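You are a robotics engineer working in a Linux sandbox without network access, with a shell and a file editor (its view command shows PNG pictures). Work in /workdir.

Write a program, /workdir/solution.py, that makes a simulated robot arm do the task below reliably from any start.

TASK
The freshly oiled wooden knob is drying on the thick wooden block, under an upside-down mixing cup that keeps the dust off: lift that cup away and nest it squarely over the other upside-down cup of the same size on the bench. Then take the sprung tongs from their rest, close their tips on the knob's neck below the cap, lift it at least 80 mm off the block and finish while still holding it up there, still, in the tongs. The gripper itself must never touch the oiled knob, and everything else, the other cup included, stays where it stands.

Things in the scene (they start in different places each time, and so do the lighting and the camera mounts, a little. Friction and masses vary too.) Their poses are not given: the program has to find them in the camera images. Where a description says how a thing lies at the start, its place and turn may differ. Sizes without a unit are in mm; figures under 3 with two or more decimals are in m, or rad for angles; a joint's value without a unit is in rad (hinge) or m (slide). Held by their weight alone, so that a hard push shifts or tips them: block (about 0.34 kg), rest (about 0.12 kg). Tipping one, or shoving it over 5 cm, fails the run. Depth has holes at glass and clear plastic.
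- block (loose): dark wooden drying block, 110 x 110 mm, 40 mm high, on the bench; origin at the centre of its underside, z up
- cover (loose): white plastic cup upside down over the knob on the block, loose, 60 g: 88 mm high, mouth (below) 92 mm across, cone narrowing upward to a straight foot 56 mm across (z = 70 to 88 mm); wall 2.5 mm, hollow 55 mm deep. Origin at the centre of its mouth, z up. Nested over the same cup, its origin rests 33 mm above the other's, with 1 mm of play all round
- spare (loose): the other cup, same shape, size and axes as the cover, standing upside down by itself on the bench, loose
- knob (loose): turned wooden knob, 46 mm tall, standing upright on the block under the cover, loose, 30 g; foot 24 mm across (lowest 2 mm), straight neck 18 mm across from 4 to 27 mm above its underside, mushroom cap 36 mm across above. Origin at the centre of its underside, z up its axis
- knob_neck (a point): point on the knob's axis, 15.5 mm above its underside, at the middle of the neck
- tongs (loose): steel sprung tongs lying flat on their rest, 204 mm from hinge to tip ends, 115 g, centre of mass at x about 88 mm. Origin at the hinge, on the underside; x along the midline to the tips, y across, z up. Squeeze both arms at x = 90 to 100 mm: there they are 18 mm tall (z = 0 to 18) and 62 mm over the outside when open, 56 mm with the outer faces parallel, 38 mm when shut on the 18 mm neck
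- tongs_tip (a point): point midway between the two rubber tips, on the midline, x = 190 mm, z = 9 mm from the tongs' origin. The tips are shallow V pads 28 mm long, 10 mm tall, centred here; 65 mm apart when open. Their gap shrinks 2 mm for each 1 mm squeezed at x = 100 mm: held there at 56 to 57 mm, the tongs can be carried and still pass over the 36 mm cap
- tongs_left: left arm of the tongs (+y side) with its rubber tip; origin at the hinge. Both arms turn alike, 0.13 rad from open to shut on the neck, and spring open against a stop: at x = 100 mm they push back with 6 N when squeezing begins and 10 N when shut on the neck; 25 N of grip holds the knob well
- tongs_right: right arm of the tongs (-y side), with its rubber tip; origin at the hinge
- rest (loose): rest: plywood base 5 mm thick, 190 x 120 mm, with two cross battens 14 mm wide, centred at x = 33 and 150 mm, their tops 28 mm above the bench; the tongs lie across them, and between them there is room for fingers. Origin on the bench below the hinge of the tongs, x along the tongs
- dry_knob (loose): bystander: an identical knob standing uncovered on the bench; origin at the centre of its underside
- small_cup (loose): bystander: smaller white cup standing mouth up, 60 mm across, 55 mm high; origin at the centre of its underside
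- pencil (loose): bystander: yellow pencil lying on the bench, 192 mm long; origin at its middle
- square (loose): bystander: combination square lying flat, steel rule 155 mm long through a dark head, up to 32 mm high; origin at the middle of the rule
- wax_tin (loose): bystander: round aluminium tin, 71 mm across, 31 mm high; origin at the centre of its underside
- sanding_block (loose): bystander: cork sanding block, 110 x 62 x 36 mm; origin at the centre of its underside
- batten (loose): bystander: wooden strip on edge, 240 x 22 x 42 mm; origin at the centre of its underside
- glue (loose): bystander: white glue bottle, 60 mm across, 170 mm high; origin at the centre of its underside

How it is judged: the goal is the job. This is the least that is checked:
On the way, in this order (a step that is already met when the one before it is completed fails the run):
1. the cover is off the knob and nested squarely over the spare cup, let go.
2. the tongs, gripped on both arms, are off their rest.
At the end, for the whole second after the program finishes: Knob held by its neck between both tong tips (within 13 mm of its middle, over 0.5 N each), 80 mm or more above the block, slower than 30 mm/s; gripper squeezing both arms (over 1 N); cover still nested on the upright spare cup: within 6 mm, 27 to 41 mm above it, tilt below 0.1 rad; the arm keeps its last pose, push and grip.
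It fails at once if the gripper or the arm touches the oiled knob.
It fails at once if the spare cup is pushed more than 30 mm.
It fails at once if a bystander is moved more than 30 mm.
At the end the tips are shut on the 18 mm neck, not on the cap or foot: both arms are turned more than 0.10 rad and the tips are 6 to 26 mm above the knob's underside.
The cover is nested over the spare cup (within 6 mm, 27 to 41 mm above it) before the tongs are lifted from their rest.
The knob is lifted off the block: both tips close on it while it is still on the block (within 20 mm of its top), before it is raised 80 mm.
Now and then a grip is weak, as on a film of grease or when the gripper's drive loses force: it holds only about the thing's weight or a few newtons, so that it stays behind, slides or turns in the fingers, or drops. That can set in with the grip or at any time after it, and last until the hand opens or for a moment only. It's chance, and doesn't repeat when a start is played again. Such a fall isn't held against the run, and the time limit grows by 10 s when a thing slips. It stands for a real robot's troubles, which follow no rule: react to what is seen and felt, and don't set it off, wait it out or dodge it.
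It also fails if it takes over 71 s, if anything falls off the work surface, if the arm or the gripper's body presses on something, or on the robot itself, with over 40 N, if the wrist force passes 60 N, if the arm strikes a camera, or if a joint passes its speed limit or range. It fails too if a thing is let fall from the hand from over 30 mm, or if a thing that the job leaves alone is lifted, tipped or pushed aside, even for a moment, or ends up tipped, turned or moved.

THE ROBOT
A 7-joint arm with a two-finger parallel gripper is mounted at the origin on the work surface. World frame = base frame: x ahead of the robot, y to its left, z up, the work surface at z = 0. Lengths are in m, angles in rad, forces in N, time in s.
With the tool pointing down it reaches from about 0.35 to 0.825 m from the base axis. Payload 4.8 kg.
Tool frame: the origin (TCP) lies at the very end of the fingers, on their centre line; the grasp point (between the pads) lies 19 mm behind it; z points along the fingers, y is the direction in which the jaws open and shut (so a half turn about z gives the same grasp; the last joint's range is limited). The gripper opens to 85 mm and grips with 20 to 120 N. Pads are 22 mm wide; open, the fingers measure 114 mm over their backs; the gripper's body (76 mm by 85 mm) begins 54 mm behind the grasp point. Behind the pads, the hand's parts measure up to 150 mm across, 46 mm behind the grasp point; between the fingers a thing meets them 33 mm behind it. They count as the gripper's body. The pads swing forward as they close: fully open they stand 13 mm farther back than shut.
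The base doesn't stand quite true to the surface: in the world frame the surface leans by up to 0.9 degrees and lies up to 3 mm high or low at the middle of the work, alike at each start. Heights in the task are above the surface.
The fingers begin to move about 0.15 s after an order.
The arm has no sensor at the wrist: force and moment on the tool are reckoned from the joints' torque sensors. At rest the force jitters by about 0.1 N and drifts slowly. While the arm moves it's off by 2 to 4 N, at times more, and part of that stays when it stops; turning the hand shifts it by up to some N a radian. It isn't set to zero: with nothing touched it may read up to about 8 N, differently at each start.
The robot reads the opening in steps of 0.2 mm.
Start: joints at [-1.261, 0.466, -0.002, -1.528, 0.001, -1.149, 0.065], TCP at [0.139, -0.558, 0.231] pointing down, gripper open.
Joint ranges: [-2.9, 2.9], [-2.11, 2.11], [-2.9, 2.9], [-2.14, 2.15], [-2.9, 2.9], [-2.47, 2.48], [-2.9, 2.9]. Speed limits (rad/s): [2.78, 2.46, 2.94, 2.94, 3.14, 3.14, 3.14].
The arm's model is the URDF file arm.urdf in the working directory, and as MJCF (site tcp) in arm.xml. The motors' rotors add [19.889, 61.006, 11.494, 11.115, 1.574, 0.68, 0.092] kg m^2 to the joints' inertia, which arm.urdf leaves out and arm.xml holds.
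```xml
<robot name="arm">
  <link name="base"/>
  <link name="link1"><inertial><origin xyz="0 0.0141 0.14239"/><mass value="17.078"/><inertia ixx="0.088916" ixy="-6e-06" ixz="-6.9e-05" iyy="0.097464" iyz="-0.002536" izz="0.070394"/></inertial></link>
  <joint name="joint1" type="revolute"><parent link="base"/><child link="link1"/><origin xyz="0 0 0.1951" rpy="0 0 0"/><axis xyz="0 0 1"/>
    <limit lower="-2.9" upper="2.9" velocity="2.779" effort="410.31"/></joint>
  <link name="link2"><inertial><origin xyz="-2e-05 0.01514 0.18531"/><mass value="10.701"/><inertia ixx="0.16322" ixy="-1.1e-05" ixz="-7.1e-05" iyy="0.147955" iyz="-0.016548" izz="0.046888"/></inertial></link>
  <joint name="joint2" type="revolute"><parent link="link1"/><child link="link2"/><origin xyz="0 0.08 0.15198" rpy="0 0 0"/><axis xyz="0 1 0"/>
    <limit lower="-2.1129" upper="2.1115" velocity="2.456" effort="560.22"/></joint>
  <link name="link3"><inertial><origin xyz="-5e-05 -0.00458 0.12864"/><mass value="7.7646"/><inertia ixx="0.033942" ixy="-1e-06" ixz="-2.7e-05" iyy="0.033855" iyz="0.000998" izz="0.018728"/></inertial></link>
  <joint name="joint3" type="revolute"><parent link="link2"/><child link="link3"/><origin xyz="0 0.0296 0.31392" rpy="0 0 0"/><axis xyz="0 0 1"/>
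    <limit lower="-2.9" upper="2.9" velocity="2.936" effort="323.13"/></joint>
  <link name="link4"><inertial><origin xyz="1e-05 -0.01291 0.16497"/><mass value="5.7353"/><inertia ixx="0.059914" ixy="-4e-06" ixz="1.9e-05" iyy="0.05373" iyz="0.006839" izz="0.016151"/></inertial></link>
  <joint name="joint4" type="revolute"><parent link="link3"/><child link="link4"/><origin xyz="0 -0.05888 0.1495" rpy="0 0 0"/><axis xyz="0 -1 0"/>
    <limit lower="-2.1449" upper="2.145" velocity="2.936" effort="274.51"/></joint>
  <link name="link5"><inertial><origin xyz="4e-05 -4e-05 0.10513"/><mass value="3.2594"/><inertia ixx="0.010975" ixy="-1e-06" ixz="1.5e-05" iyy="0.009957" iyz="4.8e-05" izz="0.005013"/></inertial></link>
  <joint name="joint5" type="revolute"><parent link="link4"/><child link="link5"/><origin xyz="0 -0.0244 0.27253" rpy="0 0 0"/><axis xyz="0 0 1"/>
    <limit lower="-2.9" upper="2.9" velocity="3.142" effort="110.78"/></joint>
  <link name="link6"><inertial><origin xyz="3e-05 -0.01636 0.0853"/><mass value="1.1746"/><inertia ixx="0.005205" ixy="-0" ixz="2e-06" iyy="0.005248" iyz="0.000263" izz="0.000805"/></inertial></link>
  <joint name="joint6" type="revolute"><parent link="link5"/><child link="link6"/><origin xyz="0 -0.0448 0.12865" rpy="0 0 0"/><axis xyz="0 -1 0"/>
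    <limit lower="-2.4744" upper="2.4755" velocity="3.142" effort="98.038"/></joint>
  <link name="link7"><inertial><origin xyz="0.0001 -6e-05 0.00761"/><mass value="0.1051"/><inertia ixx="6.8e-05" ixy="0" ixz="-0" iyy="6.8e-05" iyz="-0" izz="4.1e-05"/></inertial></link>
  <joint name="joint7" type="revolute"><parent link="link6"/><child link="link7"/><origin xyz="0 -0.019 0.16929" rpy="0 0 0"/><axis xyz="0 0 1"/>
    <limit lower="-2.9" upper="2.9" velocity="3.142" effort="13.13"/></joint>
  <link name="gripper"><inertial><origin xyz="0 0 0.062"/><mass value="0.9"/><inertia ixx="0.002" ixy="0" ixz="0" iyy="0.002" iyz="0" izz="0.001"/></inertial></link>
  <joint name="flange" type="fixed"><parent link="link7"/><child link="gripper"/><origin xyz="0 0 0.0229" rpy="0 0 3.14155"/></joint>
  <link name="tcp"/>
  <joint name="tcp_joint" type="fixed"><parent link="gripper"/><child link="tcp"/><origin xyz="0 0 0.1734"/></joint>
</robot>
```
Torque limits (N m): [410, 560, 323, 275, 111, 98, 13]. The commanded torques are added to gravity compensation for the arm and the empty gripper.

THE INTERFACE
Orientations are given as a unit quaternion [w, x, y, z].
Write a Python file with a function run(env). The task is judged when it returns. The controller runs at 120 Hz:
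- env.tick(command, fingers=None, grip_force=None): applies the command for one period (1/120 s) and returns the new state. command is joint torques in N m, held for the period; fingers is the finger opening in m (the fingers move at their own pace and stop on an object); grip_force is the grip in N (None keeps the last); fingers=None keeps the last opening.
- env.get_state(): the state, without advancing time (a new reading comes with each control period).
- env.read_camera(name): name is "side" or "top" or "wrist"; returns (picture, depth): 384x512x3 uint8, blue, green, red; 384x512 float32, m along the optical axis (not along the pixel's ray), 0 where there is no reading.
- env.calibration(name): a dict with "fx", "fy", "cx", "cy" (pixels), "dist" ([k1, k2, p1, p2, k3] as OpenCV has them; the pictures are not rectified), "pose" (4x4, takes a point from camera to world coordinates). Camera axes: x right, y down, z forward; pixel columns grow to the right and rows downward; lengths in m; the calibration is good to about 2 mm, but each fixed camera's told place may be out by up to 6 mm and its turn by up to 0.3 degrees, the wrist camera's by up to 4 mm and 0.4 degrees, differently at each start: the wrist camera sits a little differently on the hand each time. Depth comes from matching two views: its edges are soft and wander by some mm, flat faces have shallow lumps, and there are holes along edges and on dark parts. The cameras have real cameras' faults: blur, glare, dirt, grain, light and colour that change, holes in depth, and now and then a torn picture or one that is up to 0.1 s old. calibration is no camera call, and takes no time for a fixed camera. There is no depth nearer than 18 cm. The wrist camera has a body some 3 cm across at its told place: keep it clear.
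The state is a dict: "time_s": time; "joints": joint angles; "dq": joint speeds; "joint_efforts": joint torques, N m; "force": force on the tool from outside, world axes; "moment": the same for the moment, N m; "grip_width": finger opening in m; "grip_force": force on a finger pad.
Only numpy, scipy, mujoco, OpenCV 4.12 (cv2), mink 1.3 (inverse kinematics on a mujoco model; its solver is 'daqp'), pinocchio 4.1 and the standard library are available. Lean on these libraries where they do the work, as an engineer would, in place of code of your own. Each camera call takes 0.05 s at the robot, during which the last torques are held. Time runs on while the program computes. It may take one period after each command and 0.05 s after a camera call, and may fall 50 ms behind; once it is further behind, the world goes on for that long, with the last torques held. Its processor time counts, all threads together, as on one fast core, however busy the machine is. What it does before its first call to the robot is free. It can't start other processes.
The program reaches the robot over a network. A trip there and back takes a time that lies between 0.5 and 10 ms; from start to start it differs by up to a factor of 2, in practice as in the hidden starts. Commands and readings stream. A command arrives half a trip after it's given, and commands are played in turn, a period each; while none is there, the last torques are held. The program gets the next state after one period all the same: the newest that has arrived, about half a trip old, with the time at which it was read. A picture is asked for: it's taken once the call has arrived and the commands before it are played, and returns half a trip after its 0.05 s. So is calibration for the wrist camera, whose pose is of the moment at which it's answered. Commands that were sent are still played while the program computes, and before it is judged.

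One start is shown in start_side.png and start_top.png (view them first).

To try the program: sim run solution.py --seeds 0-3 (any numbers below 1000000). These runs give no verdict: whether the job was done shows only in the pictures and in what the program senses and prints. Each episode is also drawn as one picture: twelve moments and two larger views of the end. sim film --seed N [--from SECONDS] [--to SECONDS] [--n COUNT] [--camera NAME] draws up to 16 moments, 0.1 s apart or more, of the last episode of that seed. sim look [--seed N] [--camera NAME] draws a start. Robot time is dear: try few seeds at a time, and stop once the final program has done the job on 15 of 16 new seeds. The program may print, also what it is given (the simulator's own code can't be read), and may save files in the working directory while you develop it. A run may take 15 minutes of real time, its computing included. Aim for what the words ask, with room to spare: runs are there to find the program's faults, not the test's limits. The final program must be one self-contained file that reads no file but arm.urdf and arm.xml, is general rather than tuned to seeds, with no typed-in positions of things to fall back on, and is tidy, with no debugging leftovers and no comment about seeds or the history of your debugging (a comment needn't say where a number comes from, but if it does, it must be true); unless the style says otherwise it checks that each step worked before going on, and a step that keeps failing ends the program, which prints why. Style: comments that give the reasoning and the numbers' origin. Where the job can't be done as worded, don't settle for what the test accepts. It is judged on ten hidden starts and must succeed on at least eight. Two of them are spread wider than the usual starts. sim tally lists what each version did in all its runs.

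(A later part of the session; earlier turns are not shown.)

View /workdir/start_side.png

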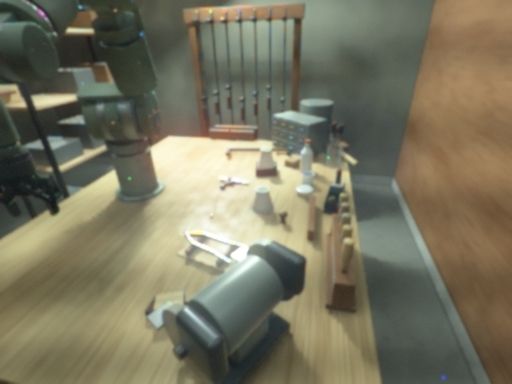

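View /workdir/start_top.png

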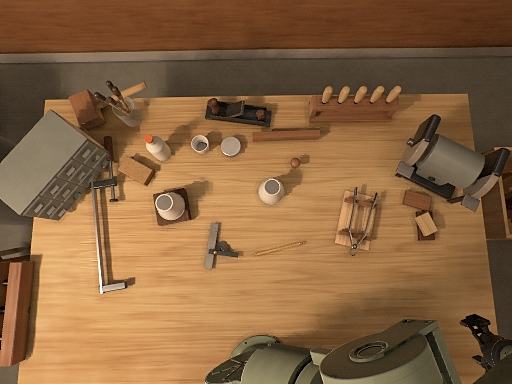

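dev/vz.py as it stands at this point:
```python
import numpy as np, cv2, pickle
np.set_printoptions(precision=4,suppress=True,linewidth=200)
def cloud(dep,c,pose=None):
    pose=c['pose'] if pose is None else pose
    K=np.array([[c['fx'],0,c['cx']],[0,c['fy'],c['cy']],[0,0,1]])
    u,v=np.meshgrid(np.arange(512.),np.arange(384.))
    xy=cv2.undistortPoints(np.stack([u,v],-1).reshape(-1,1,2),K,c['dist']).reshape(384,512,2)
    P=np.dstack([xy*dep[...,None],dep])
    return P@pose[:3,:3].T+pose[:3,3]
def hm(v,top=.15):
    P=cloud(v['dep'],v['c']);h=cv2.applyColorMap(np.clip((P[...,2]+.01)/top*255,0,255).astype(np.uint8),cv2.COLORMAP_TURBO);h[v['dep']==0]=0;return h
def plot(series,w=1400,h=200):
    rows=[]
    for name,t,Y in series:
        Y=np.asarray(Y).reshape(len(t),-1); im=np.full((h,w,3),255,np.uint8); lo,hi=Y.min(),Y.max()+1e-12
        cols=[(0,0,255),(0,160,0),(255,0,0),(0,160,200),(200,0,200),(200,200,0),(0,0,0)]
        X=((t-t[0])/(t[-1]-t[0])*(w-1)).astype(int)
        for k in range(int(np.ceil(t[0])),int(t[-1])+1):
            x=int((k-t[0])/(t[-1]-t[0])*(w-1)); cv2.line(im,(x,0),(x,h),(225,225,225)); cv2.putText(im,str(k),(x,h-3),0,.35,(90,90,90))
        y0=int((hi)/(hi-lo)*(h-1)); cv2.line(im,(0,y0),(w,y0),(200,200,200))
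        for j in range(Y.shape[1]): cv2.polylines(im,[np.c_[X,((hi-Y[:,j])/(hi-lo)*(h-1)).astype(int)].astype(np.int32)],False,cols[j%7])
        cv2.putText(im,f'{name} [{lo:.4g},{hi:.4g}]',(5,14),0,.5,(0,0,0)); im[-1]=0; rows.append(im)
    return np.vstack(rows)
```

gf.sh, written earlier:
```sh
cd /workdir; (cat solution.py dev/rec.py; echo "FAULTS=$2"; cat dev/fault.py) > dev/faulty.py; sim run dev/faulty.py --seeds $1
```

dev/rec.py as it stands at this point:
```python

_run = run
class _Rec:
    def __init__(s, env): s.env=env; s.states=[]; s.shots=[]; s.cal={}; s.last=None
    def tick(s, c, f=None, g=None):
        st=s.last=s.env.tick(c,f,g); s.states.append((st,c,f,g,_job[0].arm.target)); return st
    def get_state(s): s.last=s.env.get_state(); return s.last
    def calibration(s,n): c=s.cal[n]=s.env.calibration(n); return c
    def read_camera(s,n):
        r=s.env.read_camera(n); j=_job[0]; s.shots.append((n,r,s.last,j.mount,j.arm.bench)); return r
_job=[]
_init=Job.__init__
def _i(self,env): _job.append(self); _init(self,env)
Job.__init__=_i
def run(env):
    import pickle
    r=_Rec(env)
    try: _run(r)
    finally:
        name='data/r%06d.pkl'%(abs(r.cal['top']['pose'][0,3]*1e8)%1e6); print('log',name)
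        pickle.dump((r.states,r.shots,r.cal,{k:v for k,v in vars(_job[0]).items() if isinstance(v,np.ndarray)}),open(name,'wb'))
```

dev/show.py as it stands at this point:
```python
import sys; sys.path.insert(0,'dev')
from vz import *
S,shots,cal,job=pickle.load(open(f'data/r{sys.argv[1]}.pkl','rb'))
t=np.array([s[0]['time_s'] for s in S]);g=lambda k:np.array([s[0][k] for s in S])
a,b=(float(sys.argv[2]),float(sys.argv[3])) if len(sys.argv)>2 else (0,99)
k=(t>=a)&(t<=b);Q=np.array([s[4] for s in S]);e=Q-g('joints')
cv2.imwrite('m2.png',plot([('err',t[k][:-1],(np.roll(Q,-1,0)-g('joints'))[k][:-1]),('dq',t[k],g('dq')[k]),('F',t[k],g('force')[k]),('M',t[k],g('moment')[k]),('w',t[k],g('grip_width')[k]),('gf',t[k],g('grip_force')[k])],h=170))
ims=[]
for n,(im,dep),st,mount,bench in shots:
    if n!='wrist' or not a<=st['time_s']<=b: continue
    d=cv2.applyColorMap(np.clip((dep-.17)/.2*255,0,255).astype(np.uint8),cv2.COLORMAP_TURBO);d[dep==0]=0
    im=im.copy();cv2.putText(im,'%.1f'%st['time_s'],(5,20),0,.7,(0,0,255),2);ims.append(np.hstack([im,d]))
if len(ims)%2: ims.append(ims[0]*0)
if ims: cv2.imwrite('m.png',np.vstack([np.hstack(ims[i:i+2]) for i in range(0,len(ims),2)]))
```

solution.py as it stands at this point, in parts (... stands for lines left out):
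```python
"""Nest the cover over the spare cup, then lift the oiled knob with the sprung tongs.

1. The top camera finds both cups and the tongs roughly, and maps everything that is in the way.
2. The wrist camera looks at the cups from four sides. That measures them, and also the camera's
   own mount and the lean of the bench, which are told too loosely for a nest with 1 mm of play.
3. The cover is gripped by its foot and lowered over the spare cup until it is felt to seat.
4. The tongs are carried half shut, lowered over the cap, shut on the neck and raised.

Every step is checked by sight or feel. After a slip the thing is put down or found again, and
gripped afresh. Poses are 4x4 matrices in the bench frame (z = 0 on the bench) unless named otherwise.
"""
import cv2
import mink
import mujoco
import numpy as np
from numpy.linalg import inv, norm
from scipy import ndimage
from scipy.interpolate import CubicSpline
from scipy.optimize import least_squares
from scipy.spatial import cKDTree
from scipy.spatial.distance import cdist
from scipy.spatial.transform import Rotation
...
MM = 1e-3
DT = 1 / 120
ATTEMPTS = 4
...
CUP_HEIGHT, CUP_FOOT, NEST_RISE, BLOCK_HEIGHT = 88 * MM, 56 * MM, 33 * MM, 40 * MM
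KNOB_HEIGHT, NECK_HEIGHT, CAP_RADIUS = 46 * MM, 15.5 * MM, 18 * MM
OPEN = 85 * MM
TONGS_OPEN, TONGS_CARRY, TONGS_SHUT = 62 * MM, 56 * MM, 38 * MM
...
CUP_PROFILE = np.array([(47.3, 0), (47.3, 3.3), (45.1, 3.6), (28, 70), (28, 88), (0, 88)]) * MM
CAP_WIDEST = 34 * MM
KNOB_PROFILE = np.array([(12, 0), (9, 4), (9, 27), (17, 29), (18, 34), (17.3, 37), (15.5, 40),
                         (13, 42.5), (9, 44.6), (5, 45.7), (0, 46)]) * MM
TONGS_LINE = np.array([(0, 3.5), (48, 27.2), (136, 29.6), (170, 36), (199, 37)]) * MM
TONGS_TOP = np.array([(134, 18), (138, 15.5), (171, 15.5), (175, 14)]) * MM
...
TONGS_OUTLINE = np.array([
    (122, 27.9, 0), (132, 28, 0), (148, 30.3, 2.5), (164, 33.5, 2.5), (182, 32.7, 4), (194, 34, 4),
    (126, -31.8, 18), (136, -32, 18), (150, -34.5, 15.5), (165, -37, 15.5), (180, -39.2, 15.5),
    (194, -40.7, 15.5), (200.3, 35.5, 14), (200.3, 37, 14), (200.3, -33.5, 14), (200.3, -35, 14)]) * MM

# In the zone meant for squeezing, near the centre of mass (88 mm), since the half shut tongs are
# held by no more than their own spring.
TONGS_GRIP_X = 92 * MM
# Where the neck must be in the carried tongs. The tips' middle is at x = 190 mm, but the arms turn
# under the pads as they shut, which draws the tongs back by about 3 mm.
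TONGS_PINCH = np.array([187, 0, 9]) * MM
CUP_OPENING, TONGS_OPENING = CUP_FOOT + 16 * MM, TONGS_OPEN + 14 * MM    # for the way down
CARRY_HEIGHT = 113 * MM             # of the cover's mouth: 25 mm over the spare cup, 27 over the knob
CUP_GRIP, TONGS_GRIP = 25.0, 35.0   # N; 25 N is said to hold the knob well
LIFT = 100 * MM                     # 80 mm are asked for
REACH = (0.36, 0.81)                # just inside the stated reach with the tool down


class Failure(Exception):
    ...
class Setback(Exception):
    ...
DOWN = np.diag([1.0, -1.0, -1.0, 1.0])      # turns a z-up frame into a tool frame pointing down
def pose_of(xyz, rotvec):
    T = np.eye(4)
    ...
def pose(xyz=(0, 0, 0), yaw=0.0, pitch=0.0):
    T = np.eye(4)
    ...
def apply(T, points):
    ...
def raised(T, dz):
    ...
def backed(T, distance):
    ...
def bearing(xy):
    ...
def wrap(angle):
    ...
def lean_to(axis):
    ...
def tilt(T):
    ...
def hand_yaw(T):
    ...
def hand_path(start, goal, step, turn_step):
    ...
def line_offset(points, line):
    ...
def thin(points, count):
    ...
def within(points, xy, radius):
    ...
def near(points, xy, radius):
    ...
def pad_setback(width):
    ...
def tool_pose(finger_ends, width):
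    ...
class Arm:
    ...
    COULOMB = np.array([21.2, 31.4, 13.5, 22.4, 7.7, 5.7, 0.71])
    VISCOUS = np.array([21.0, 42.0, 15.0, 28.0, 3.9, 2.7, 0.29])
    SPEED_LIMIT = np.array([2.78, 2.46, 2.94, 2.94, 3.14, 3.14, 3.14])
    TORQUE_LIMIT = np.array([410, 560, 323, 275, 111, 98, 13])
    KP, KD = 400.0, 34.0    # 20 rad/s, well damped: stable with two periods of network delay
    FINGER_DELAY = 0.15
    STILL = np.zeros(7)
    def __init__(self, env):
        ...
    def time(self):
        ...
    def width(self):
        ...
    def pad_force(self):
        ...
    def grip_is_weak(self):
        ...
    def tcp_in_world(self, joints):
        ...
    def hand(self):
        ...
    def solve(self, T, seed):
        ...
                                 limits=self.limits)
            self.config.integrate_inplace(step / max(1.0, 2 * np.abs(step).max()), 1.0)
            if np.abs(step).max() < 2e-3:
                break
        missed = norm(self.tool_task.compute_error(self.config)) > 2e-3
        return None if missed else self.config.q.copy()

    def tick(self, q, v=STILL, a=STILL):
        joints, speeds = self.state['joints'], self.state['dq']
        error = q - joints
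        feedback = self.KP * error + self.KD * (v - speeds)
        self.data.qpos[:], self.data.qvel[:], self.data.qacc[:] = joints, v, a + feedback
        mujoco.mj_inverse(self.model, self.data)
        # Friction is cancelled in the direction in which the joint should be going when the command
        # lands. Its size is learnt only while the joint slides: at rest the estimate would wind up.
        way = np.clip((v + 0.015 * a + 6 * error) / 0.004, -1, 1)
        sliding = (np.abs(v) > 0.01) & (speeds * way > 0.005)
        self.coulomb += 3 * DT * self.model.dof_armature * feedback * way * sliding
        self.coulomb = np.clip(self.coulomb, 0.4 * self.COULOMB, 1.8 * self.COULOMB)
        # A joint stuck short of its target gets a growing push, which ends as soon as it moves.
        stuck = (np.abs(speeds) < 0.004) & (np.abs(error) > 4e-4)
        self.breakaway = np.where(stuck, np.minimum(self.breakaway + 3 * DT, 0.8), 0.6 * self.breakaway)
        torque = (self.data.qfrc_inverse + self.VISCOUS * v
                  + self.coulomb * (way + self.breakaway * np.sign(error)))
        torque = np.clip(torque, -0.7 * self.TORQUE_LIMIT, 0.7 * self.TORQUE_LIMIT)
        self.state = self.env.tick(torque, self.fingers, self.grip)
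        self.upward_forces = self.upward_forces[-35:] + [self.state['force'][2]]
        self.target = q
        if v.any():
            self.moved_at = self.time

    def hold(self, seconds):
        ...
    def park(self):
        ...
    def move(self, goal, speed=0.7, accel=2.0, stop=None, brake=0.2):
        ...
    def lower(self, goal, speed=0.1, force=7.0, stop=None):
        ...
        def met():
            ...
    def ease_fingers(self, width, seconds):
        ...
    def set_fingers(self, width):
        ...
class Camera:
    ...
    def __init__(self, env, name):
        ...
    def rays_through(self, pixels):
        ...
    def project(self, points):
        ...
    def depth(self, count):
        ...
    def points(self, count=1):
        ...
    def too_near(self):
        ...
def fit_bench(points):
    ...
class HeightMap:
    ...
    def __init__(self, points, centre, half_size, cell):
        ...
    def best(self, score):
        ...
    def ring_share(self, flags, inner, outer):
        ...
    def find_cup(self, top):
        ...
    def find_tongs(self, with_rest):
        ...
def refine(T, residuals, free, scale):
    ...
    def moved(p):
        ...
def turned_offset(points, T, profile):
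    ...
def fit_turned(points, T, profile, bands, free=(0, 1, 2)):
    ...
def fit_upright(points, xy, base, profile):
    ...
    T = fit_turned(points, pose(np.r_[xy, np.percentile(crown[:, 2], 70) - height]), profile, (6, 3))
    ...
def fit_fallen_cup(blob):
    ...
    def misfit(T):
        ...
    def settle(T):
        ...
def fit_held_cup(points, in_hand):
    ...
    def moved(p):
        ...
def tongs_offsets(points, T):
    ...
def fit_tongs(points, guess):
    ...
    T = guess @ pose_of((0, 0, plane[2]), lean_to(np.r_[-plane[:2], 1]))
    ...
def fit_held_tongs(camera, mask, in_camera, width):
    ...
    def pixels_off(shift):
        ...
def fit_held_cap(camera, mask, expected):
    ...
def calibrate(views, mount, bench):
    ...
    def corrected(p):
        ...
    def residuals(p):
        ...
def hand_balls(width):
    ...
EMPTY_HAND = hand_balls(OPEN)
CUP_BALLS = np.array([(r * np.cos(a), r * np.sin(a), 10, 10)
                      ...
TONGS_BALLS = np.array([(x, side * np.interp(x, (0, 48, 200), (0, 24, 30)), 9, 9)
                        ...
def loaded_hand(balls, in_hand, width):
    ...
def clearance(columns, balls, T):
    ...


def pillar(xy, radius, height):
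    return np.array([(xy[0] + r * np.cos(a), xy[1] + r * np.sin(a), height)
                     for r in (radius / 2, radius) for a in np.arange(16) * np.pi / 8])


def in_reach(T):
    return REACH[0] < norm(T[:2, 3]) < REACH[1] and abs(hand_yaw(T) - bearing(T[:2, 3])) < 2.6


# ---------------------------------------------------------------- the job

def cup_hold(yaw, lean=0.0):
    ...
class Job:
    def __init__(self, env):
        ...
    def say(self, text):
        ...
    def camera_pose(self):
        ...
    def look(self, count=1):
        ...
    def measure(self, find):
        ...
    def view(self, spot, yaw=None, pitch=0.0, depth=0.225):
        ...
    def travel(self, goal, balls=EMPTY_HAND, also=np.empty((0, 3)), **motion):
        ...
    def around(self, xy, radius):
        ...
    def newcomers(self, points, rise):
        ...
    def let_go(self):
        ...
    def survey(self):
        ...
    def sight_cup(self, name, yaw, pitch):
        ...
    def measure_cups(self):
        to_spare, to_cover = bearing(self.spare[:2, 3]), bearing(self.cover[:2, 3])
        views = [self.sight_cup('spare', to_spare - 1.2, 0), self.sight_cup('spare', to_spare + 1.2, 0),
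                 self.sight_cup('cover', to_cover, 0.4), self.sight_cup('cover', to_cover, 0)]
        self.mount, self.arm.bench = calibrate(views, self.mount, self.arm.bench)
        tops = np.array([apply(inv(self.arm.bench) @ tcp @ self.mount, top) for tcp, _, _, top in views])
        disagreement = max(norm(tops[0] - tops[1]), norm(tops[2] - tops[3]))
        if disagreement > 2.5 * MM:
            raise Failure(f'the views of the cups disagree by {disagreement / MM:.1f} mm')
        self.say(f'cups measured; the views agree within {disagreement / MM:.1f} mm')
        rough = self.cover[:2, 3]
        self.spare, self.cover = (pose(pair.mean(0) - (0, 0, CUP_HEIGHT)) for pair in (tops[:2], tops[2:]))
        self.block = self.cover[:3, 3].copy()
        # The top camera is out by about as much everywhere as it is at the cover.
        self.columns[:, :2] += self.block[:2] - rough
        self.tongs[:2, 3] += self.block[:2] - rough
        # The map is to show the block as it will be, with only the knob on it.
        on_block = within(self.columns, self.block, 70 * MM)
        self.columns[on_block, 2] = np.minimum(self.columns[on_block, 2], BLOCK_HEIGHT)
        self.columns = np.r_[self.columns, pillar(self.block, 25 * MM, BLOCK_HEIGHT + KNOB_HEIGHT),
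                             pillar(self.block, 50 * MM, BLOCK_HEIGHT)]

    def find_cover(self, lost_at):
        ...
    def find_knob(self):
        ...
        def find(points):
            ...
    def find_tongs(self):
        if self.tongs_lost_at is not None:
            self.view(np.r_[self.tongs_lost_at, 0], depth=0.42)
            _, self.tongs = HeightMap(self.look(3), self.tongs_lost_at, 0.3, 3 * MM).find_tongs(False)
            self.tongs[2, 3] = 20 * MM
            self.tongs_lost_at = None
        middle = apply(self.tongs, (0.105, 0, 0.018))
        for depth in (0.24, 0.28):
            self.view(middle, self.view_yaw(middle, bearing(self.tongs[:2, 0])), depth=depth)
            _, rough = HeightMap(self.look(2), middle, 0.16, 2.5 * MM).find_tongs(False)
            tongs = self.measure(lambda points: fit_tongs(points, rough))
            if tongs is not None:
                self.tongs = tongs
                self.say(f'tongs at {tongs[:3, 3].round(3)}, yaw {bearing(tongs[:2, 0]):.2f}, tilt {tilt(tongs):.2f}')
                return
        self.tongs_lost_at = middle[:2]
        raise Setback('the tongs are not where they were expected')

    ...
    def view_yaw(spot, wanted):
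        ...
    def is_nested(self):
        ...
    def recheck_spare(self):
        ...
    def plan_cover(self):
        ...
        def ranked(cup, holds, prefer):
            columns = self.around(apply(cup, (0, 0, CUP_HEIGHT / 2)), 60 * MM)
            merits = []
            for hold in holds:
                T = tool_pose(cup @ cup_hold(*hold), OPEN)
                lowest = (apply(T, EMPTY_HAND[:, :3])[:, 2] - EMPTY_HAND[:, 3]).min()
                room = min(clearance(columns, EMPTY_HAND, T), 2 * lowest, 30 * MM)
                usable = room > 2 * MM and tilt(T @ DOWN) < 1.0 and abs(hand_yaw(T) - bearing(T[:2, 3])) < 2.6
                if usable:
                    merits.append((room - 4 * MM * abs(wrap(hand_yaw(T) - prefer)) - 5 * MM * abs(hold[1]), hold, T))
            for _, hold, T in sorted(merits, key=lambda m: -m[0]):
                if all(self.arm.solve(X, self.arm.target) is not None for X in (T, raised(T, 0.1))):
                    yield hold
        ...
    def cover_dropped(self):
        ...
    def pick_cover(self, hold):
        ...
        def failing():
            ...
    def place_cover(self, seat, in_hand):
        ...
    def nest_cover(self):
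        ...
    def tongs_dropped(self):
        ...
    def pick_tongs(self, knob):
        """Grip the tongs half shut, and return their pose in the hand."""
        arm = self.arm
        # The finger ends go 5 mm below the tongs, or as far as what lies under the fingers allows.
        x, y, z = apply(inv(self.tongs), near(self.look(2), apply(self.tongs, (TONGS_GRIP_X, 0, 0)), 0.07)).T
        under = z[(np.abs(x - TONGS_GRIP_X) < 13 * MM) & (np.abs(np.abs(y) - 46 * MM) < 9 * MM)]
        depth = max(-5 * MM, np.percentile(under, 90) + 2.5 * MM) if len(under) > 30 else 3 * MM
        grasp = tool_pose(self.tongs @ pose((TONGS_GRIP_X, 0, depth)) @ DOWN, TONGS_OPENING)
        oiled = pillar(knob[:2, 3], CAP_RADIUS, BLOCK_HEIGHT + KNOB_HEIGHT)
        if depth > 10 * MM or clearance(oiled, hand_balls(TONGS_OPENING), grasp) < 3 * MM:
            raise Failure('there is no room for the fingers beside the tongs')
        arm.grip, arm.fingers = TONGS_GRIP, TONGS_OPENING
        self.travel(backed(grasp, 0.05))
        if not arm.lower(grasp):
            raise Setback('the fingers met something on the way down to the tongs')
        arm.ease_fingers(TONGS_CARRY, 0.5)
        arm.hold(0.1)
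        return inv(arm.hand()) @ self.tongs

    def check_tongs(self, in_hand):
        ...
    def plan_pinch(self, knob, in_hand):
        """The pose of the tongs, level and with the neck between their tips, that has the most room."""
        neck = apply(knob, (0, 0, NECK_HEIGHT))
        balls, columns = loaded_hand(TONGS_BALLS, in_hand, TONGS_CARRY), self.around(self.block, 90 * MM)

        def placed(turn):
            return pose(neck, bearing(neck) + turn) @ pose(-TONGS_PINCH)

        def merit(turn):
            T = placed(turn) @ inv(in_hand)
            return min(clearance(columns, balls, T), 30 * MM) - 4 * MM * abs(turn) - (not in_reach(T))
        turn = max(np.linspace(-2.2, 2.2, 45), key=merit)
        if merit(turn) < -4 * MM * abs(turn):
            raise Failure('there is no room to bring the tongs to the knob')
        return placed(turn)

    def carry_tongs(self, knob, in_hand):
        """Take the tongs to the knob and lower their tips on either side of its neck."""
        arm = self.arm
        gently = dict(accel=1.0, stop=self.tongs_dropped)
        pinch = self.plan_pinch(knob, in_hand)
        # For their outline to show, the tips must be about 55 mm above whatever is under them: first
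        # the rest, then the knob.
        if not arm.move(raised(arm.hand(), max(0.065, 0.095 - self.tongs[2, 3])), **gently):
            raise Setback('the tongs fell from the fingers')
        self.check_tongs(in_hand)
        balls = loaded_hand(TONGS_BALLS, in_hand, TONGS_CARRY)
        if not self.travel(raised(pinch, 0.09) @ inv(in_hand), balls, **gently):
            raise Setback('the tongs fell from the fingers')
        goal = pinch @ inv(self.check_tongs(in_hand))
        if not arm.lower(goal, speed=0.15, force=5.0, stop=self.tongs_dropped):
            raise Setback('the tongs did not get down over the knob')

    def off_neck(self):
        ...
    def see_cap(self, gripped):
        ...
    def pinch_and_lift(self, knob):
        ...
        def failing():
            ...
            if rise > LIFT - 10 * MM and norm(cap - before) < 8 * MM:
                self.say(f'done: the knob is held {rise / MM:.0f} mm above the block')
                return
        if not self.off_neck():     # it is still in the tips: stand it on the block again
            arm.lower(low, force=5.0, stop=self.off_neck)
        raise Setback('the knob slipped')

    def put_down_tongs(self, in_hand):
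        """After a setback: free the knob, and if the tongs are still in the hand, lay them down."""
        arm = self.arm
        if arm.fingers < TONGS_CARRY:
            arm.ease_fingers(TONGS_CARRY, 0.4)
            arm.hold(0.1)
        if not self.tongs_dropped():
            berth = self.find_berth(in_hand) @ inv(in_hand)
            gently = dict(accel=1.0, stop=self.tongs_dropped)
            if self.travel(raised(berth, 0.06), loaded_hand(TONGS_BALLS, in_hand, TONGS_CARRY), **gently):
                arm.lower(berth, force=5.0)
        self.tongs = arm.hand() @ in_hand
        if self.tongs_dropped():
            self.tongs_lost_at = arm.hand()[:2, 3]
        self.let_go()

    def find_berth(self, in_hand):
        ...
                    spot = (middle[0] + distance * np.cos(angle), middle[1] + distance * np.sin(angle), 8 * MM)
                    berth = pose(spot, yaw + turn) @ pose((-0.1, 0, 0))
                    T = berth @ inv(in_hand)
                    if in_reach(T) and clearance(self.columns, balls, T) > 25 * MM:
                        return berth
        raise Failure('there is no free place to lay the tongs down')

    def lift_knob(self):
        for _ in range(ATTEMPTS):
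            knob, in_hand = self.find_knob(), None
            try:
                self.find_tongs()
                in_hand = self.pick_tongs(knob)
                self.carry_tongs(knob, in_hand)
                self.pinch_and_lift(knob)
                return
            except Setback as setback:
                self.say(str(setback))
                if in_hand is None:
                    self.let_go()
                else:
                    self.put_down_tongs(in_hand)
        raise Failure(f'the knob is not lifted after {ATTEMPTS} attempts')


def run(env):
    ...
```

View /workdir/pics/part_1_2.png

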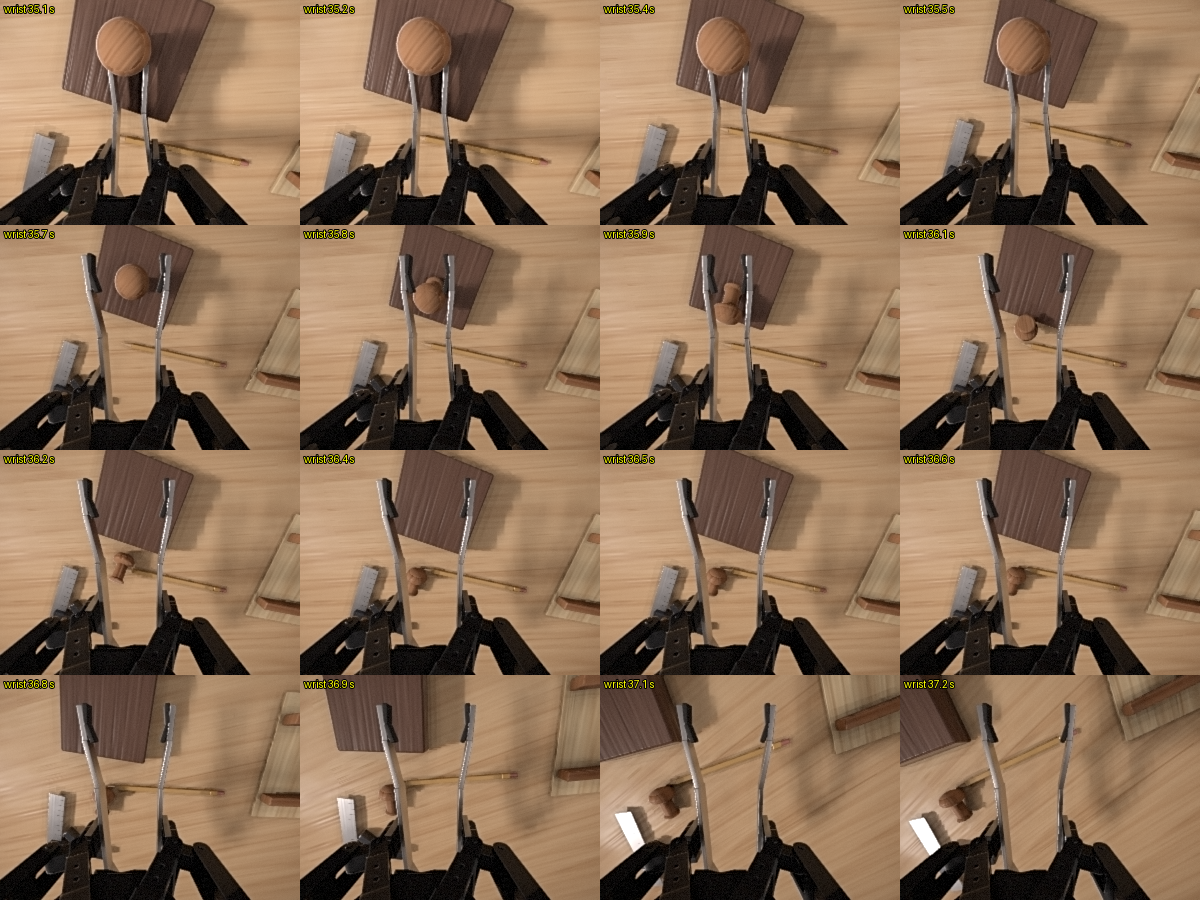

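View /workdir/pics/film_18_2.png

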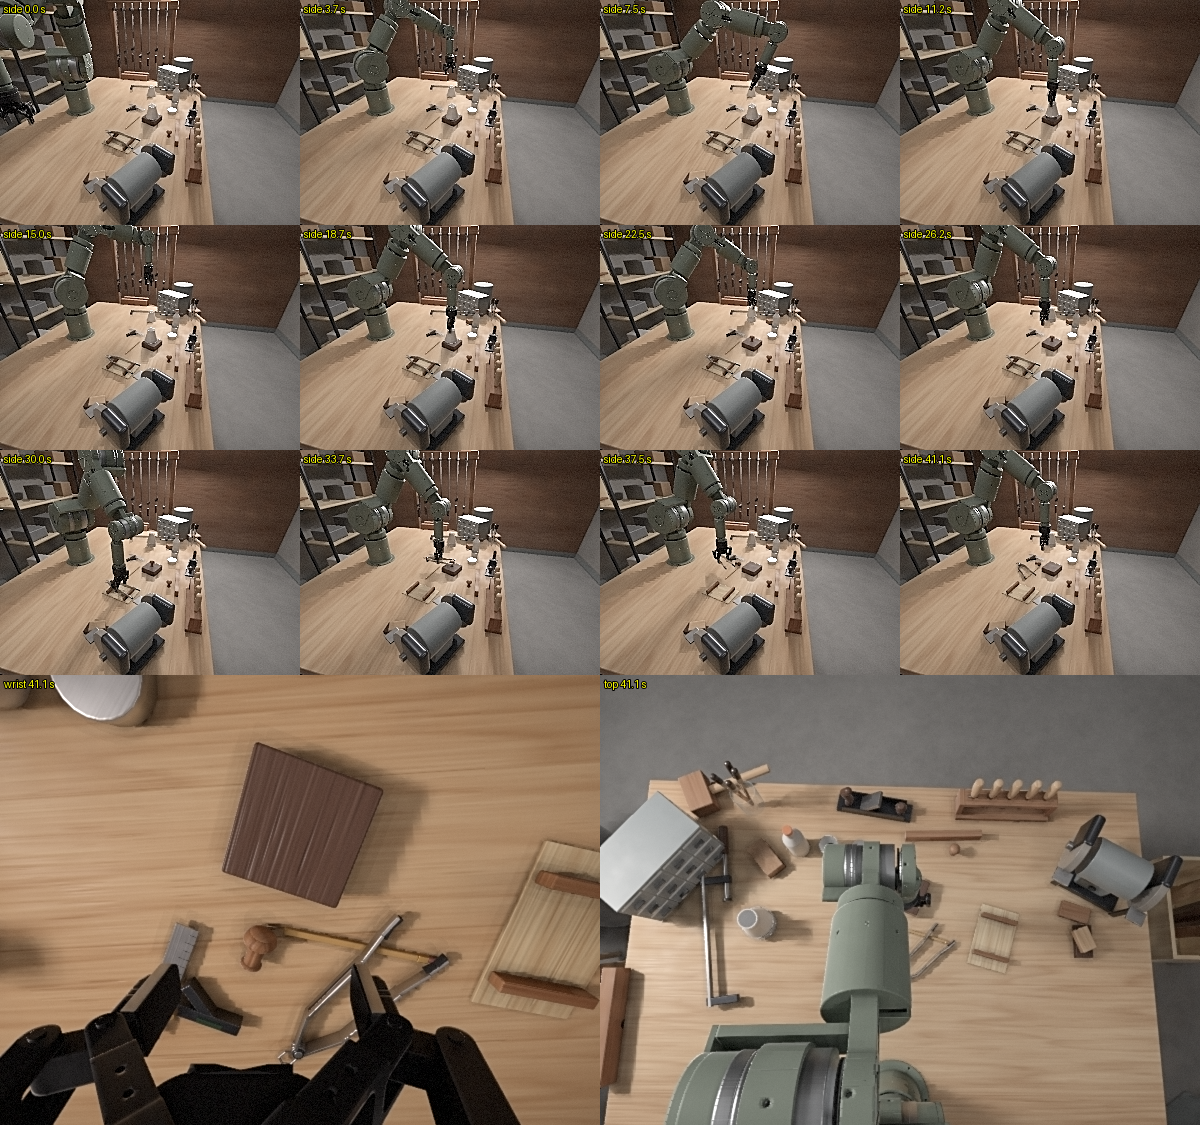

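```bash
cd /workdir; rm data/r171085.pkl; python - <<'E'
s=open('solution.py').read()
def rep(a,b):
    global s
    assert s.count(a)==1,(s.count(a),a)
    s=s.replace(a,b)
def between(a,b,new):
    global s
    i=s.index(a);j=s.index(b,i);s=s[:i]+new+s[j:]
between("    def put_down_tongs","    def lift_knob",'''    def put_tongs_back(self, in_hand):
        """Free the knob, and lay the tongs where they were picked up, if they are still in the hand."""
        arm = self.arm
        if arm.fingers < TONGS_CARRY:
            arm.ease_fingers(TONGS_CARRY, 0.4)
            arm.hold(0.1)
        berth = self.tongs @ inv(in_hand)
        still_over_it = norm((arm.hand() - berth)[:2, 3]) < 5 * MM
        if not self.tongs_dropped() and not still_over_it:
            # They may hang askew, so they go back higher than they came.
            self.travel(raised(berth, 0.12), loaded_hand(TONGS_BALLS, in_hand, TONGS_CARRY), accel=1.0,
                        stop=self.tongs_dropped)
        if not self.tongs_dropped():
            arm.lower(berth, speed=0.12, force=4.0, stop=self.tongs_dropped)
        if self.tongs_dropped() and not still_over_it:
            self.tongs_lost_at = arm.hand()[:2, 3]

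''')
rep('''                if in_hand is None:
                    self.let_go()
                else:
                    self.put_down_tongs(in_hand)
''','''                if in_hand is not None:
                    self.put_tongs_back(in_hand)
                self.let_go()
''')
rep("if all(self.arm.solve(X, self.arm.target) is not None for X in (T, raised(T, 0.1))):","if all(self.arm.reaches(X) for X in (T, backed(T, 0.04), raised(T, 0.1))):")
rep('''    def tick(self, q,''','''    def reaches(self, T):
        """Whether a tool pose can be taken with some range to spare in every joint."""
        joints = self.solve(T, self.target)
        return joints is not None and (np.abs(joints) < self.model.jnt_range[:, 1] - 0.06).all()

    def tick(self, q,''')
open('solution.py','w').write(s)
s=open('dev/rec.py').read()
s=s.replace("s.shots.append((n,r,","s.shots.append((n,r,").replace("pickle.dump((r.states,r.shots,","pickle.dump((r.states,[(n,(cv2.imencode('.jpg',i)[1],(d*2e4).clip(0,65000).astype(np.uint16)),*x) for n,(i,d),*x in r.shots],")
open('dev/rec.py','w').write(s)
s=open('dev/vz.py').read()
s+='''
def load(r):
    S,shots,cal,job=pickle.load(open(f'data/r{r}.pkl','rb'))
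    shots=[(n,(cv2.imdecode(i,1),d.astype(np.float32)/2e4) if d.dtype==np.uint16 else (i,d),*x) for n,(i,d),*x in shots]
    return S,shots,cal,job
'''
open('dev/vz.py','w').write(s)
s=open('dev/show.py').read().replace("pickle.load(open(f'data/r{sys.argv[1]}.pkl','rb'))","load(sys.argv[1])").replace("for n,(im,dep),st,mount,bench in shots:","last=-9\nfor n,(im,dep),st,mount,bench in shots:").replace("    d=cv2.apply","    if st['time_s']-last<.7: continue\n    last=st['time_s']\n    d=cv2.apply")
open('dev/show.py','w').write(s)
E
bash dev/gf.sh 0 "[('cover',1.45,.25,.006),('tongs',2.2,.25,.012)]"; bash dev/gf.sh 12 "[('cover',1.9,.25,.006),('tongs',0.5,.2,.012)]";  bash dev/gf.sh 13 "[('tongs',2.6,.03,.007)]"
```

```text
seed 0: ran (41.34 s, 0.35 s of it while the program computed)
  peaks (forces smoothed over 0.04 s; joint_speed as a share of its limit): {'wrist_N': 9.93, 'joint_speed': 0.75}
  printed:
      0.0 s  survey scores: cover 0.96, spare 0.97, tongs 0.30
      8.5 s  cups measured; the views agree within 0.1 mm
       FAULT cover 11.82 [0.522 0.209 0.181]
     12.5 s  the cover fell from the fingers
     15.8 s  cover found at [0.508 0.298 0.044], tilted 1.77 rad
     30.8 s  cover nested, [-0.2 -0.2 32.9] mm from the spare cup
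     33.3 s  tongs at [ 0.37  -0.198  0.027], yaw -0.21, tilt 0.02
       FAULT tongs 37.72 [0.465 0.036 0.119]
     38.1 s  the tongs fell from the fingers
     39.7 s  stopped: the knob is not standing on the block
    log data/r757030.pkl
seed 0 drawn, picture: /workdir/pics/film_19_0.png
1 run
seed 12: ran (38.33 s, 0.62 s of it while the program computed)
  peaks (forces smoothed over 0.04 s; joint_speed as a share of its limit): {'wrist_N': 8.71, 'joint_speed': 0.75}
  printed:
      0.0 s  survey scores: cover 0.97, spare 0.95, tongs 0.27
      8.5 s  cups measured; the views agree within 0.2 mm
       FAULT cover 12.28 [0.666 0.21  0.181]
     12.8 s  the cover fell from the fingers
     15.8 s  cover found at [0.675 0.203 0.033], tilted 0.00 rad
     15.8 s  cover nested, [ 3.5 -0.8 32.9] mm from the spare cup
     19.4 s  tongs at [ 0.325 -0.325  0.028], yaw -0.05, tilt 0.04
       FAULT tongs 22.15 [ 0.417 -0.329  0.032]
     22.6 s  the tongs fell from the fingers
     27.7 s  tongs at [ 0.326 -0.316  0.027], yaw 0.01, tilt 0.00
     36.9 s  done: the knob is held 96 mm above the block
    log data/r976943.pkl
seed 12 drawn, picture: /workdir/pics/film_20_12.png
1 run
seed 13: ran (30.05 s, 0.32 s of it while the program computed)
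  peaks (forces smoothed over 0.04 s; joint_speed as a share of its limit): {'wrist_N': 9.28, 'joint_speed': 0.74}
  printed:
      0.0 s  survey scores: cover 0.94, spare 0.91, tongs 0.29
      8.0 s  cups measured; the views agree within 0.2 mm
     15.8 s  cover nested, [ 0.2 -0.3 32.9] mm from the spare cup
     18.9 s  tongs at [ 0.361 -0.245  0.028], yaw -0.43, tilt 0.02
       FAULT tongs 23.69 [ 0.505 -0.079  0.132]
     28.7 s  done: the knob is held 98 mm above the block
    log data/r457812.pkl
seed 13 drawn, picture: /workdir/pics/film_21_13.png
1 run
```

```bash
cd /workdir; sim film --seed 0 --from 37.6 --to 39.6 --n 12 --camera wrist; python dev/show.py 976943 19 30
```

View /workdir/pics/part_2_0.png

View /workdir/m.png

```text
picture: /workdir/pics/part_2_0.png
```

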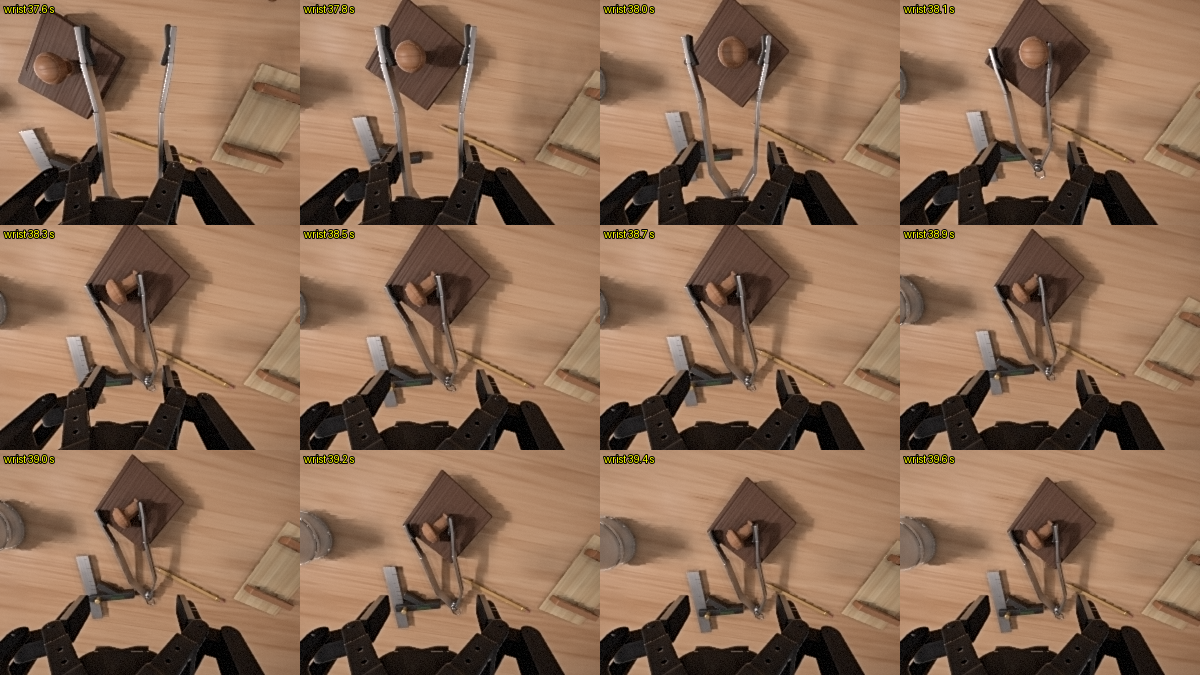

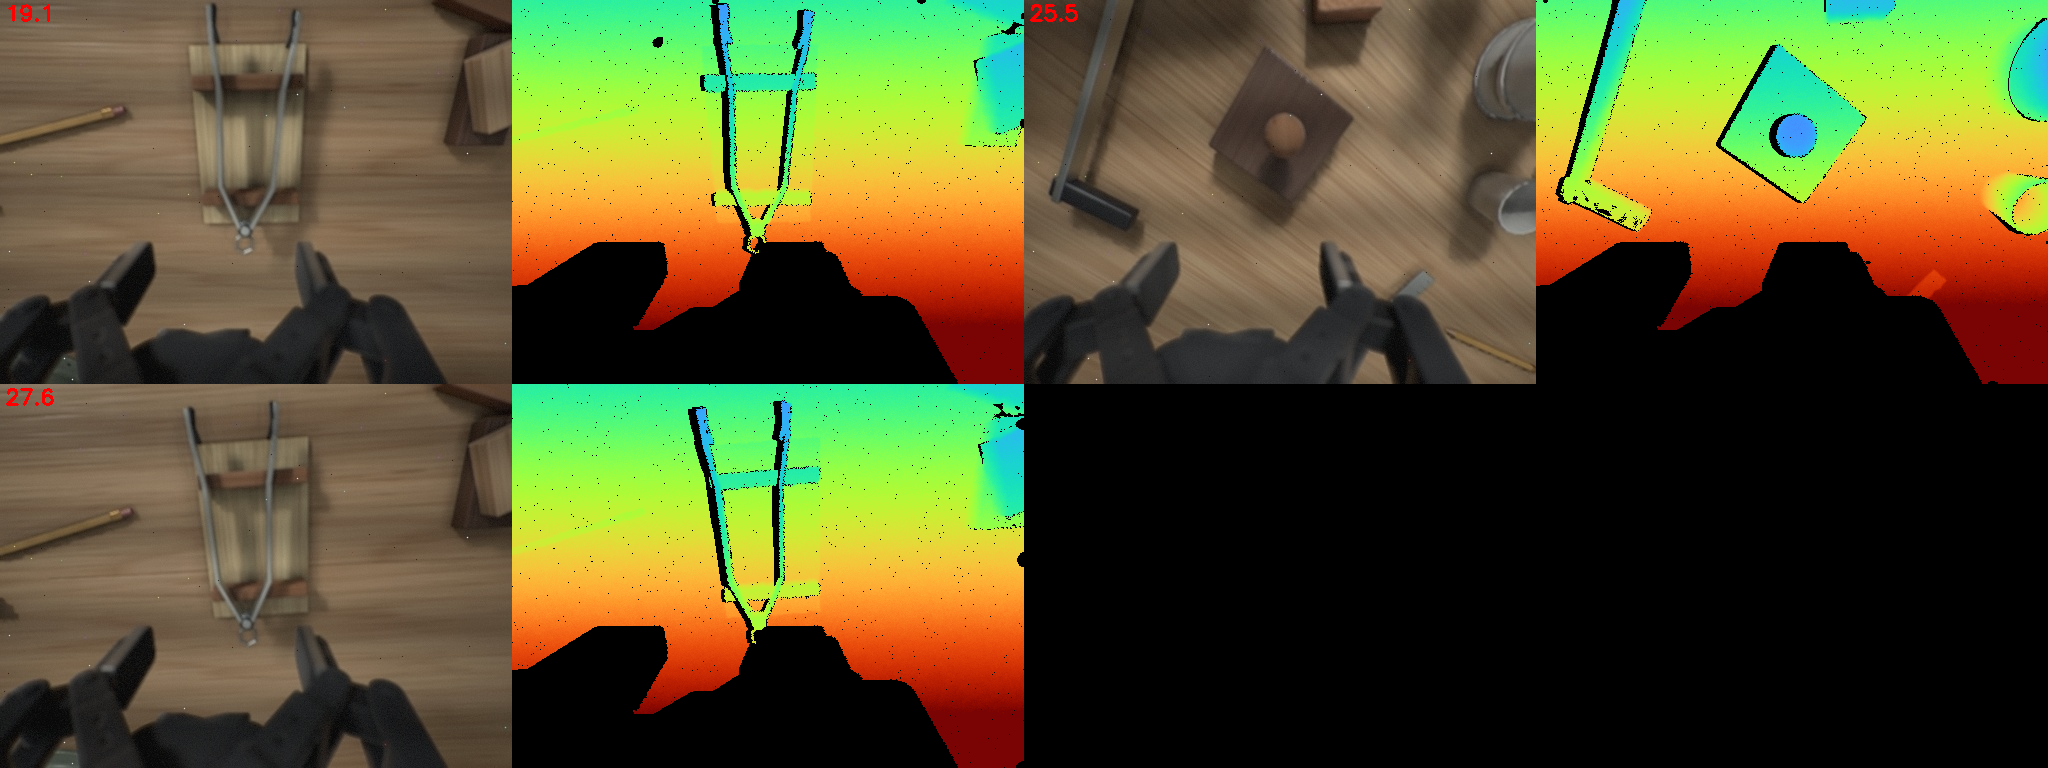

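```bash
cd /workdir; python - <<'E'
s=open('solution.py').read()
def rep(a,b):
    global s
    assert s.count(a)==1,(s.count(a),a)
    s=s.replace(a,b)
def between(a,b,new):
    global s
    i=s.index(a);j=s.index(b,i);s=s[:i]+new+s[j:]
rep('''CUP_OPENING, TONGS_OPENING =''','''# The tongs come in on a slant from this far before the pinch. They never swing over the knob, which
# they would knock over if they fell, and the block is far enough below for their outline to show.
TONGS_STANDOFF = np.array([-60, 0, 78]) * MM
CUP_OPENING, TONGS_OPENING =''')
between("        def merit(turn):","    def carry_tongs",'''        def room(turn):
            way_in = [placed(turn) @ pose(share * TONGS_STANDOFF) @ inv(in_hand) for share in (0, 0.5, 1)]
            return min(clearance(columns, balls, T) for T in way_in) if all(map(in_reach, way_in)) else -1.0
        turn = max(np.linspace(-2.2, 2.2, 37), key=lambda turn: min(room(turn), 30 * MM) - 4 * MM * abs(turn))
        if room(turn) < 0:
            raise Failure('there is no room to bring the tongs to the knob')
        return placed(turn)

''')
rep("""        # For their outline to show, the tips must be about 55 mm above whatever is under them: first
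        # the rest, then the knob.
""","""        # For their outline to show, the tongs must be some 65 mm above what is under them.
""")
rep("self.travel(raised(pinch, 0.09) @ inv(in_hand)","self.travel(pinch @ pose(TONGS_STANDOFF) @ inv(in_hand)")
rep("and lower their tips on either side of its neck","and bring their tips to either side of its neck")
rep("did not get down over the knob","did not get to the neck")
rep("4. The tongs are carried half shut, lowered over the cap, shut on the neck and raised.","4. The tongs are carried half shut, brought in under the cap, shut on the neck and raised.")
rep("apply(self.tongs, (0.105, 0, 0.018))","apply(self.tongs, (0.112, 0, 0.018))")
rep('''        views = [self.sight_cup''','''        lean = 0.4 if norm(self.cover[:2, 3]) < np.mean(REACH) else -0.4    # towards the middle of the reach
        views = [self.sight_cup''')
rep("self.sight_cup('cover', to_cover, 0.4)","self.sight_cup('cover', to_cover, lean)")
rep("columns = self.around(apply(cup, (0, 0, CUP_HEIGHT / 2)), 60 * MM)","columns = np.r_[self.around(apply(cup, (0, 0, CUP_HEIGHT / 2)), 60 * MM), knob_pillar(self.block)]")
rep("""np.r_[self.columns, pillar(self.block, 25 * MM, BLOCK_HEIGHT + KNOB_HEIGHT),
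                             pillar(self.block, 50 * MM, BLOCK_HEIGHT)]""","np.r_[self.columns, knob_pillar(self.block), pillar(self.block, 50 * MM, BLOCK_HEIGHT)]")
rep("""        oiled = pillar(knob[:2, 3], CAP_RADIUS, BLOCK_HEIGHT + KNOB_HEIGHT)
        if depth > 10 * MM or clearance(oiled, hand_balls(TONGS_OPENING), grasp) < 3 * MM:""","""        if depth > 10 * MM or clearance(knob_pillar(knob[:2, 3]), hand_balls(TONGS_OPENING), grasp) < 0:""")
rep("def in_reach(T):",'''def knob_pillar(xy):
    """The oiled knob, with 7 mm to spare all round."""
    return pillar(xy, CAP_RADIUS + 7 * MM, BLOCK_HEIGHT + KNOB_HEIGHT)


def in_reach(T):''')
open('solution.py','w').write(s)
E
cat > dev/t6.py <<'E'
# planning only: a perfect arm, recorded obstacle map, things moved over a wide range
import sys,time; sys.path.insert(0,'.');sys.path.insert(0,'dev')
from vz import *
from solution import *
S,shots,cal,J=load('457812')
class E:
    def get_state(s): return S[0][0]
    def calibration(s,n): return cal[n]
def tick(s,q,v=None,a=None):
    s.target=q; s.state=dict(s.state,time_s=s.time+DT,joints=q); s.qmax=np.maximum(getattr(s,'qmax',0),np.abs(q))
Arm.tick=tick
rng=np.random.default_rng(0);bad=0
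j=Job(E());j.mount=J['mount'];C=J['columns'];C=C[~within(C,J['block'],.1)&~within(C,J['spare'][:2,3],.07)]
for i in range(60):
    while True:
        P=[np.array([r*np.cos(a),r*np.sin(a)]) for r,a in zip(rng.uniform(.42,.8,2),rng.uniform(-.1,.85,2))]
        if norm(P[0]-P[1])>.15 and not any(within(C[C[:,2]>.02],p,r).any() for p,r in zip(P,(.085,.06))): break
    j.arm.target=S[0][0]['joints'].copy();j.cover=pose(np.r_[P[0],.04]);j.spare=pose(np.r_[P[1],0]);j.block=np.r_[P[0],.04]
    j.columns=np.r_[C,knob_pillar(j.block),pillar(j.block,.06,.04),pillar(P[1],.03,.088),pillar(P[1],.046,.03)];step=''
    try:
        step='views'
        for s in (-1.2,1.2): j.view(np.r_[P[1],.088],bearing(P[1])+s)
        for p in (0.4 if norm(P[0])<np.mean(REACH) else -.4,0): j.view(np.r_[P[0],.128],bearing(P[0]),p)
        step='cover';hold,seat=j.plan_cover();g=tool_pose(j.cover@hold,.056);j.travel(backed(g,.04));j.arm.move(g);j.arm.move(raised(g,.073));ih=inv(g)@j.cover
        j.travel(raised(seat,.08)@inv(ih),loaded_hand(CUP_BALLS,ih,.056));j.arm.move(seat@inv(ih));j.arm.move(backed(j.arm.hand(),.04));j.view(np.r_[P[1],.121],hand_yaw(j.arm.hand()))
        j.columns=np.r_[j.columns,pillar(P[1],.032,.121)]
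        step='tongs';j.view(j.block+(0,0,.046),depth=.21);T=pose((rng.uniform(.28,.55),rng.uniform(-.38,-.18),.028),rng.uniform(-1,.7));m=apply(T,(.112,0,.018))
        j.view(m,j.view_yaw(m,bearing(T[:2,0])),depth=.24);g=tool_pose(T@pose((.092,0,-.005))@DOWN,.056);j.travel(backed(g,.05));j.arm.move(g);ih=inv(g)@T;j.arm.move(raised(g,.067))
        step='pinch';p=j.plan_pinch(pose(j.block),ih);j.travel(p@pose(TONGS_STANDOFF)@inv(ih),loaded_hand(TONGS_BALLS,ih,.056));j.arm.move(p@inv(ih));j.arm.move(raised(j.arm.hand(),.1))
    except Failure as f: print(step,f,[norm(p).round(3) for p in P],P)
print(j.arm.qmax)
E
python dev/t6.py
```

```text
cover there is no room to grip the cover where it lies [np.float64(0.637), np.float64(0.422)] [array([0.5133, 0.3774]), array([0.2853, 0.3115])]
pinch the arm cannot reach [0.285 0.227 0.115] [np.float64(0.494), np.float64(0.64)] [array([0.4401, 0.2247]), array([0.439 , 0.4651])]
cover there is no room to grip the cover where it lies [np.float64(0.632), np.float64(0.425)] [array([0.5295, 0.3449]), array([0.355, 0.233])]
pinch the arm cannot reach [ 0.361 -0.03   0.115] [np.float64(0.517), np.float64(0.448)] [array([ 0.5156, -0.0429]), array([0.4029, 0.1951])]
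pinch the arm cannot reach [0.335 0.143 0.115] [np.float64(0.513), np.float64(0.532)] [array([0.4898, 0.1509]), array([0.3651, 0.3867])]
pinch the arm cannot reach [0.303 0.198 0.115] [np.float64(0.478), np.float64(0.506)] [array([0.4524, 0.1554]), array([0.3838, 0.3294])]
cover there is no room to grip the cover where it lies [np.float64(0.564), np.float64(0.425)] [array([0.4366, 0.3577]), array([0.396 , 0.1542])]
pinch the arm cannot reach [0.27  0.242 0.115] [np.float64(0.463), np.float64(0.618)] [array([0.4189, 0.1973]), array([0.5714, 0.2367])]
pinch the arm cannot reach [0.306 0.198 0.121] [np.float64(0.513), np.float64(0.443)] [array([0.4567, 0.233 ]), array([0.4429, 0.0174])]
pinch the arm cannot reach [0.249 0.262 0.134] [np.float64(0.502), np.float64(0.472)] [array([0.3981, 0.3056]), array([0.4713, 0.0208])]
pinch the arm cannot reach [ 0.347 -0.107  0.115] [np.float64(0.493), np.float64(0.685)] [array([ 0.4904, -0.0478]), array([0.5475, 0.4116])]
pinch the arm cannot reach [0.22  0.285 0.115] [np.float64(0.46), np.float64(0.645)] [array([0.3745, 0.2673]), array([0.5918, 0.2566])]
cover there is no room to grip the cover where it lies [np.float64(0.511), np.float64(0.422)] [array([ 0.5093, -0.0351]), array([0.2813, 0.3142])]
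pinch the arm cannot reach [0.17  0.32  0.134] [np.float64(0.478), np.float64(0.532)] [array([0.3212, 0.3544]), array([ 0.5317, -0.0293])]
pinch the arm cannot reach [0.226 0.286 0.121] [np.float64(0.505), np.float64(0.499)] [array([0.37  , 0.3431]), array([0.4711, 0.1645])]
pinch the arm cannot reach [0.212 0.295 0.121] [np.float64(0.479), np.float64(0.485)] [array([0.3657, 0.3089]), array([0.4597, 0.1558])]
[1.5628 1.0141 0.3334 2.1316 0.2859 1.68   1.4208]
```

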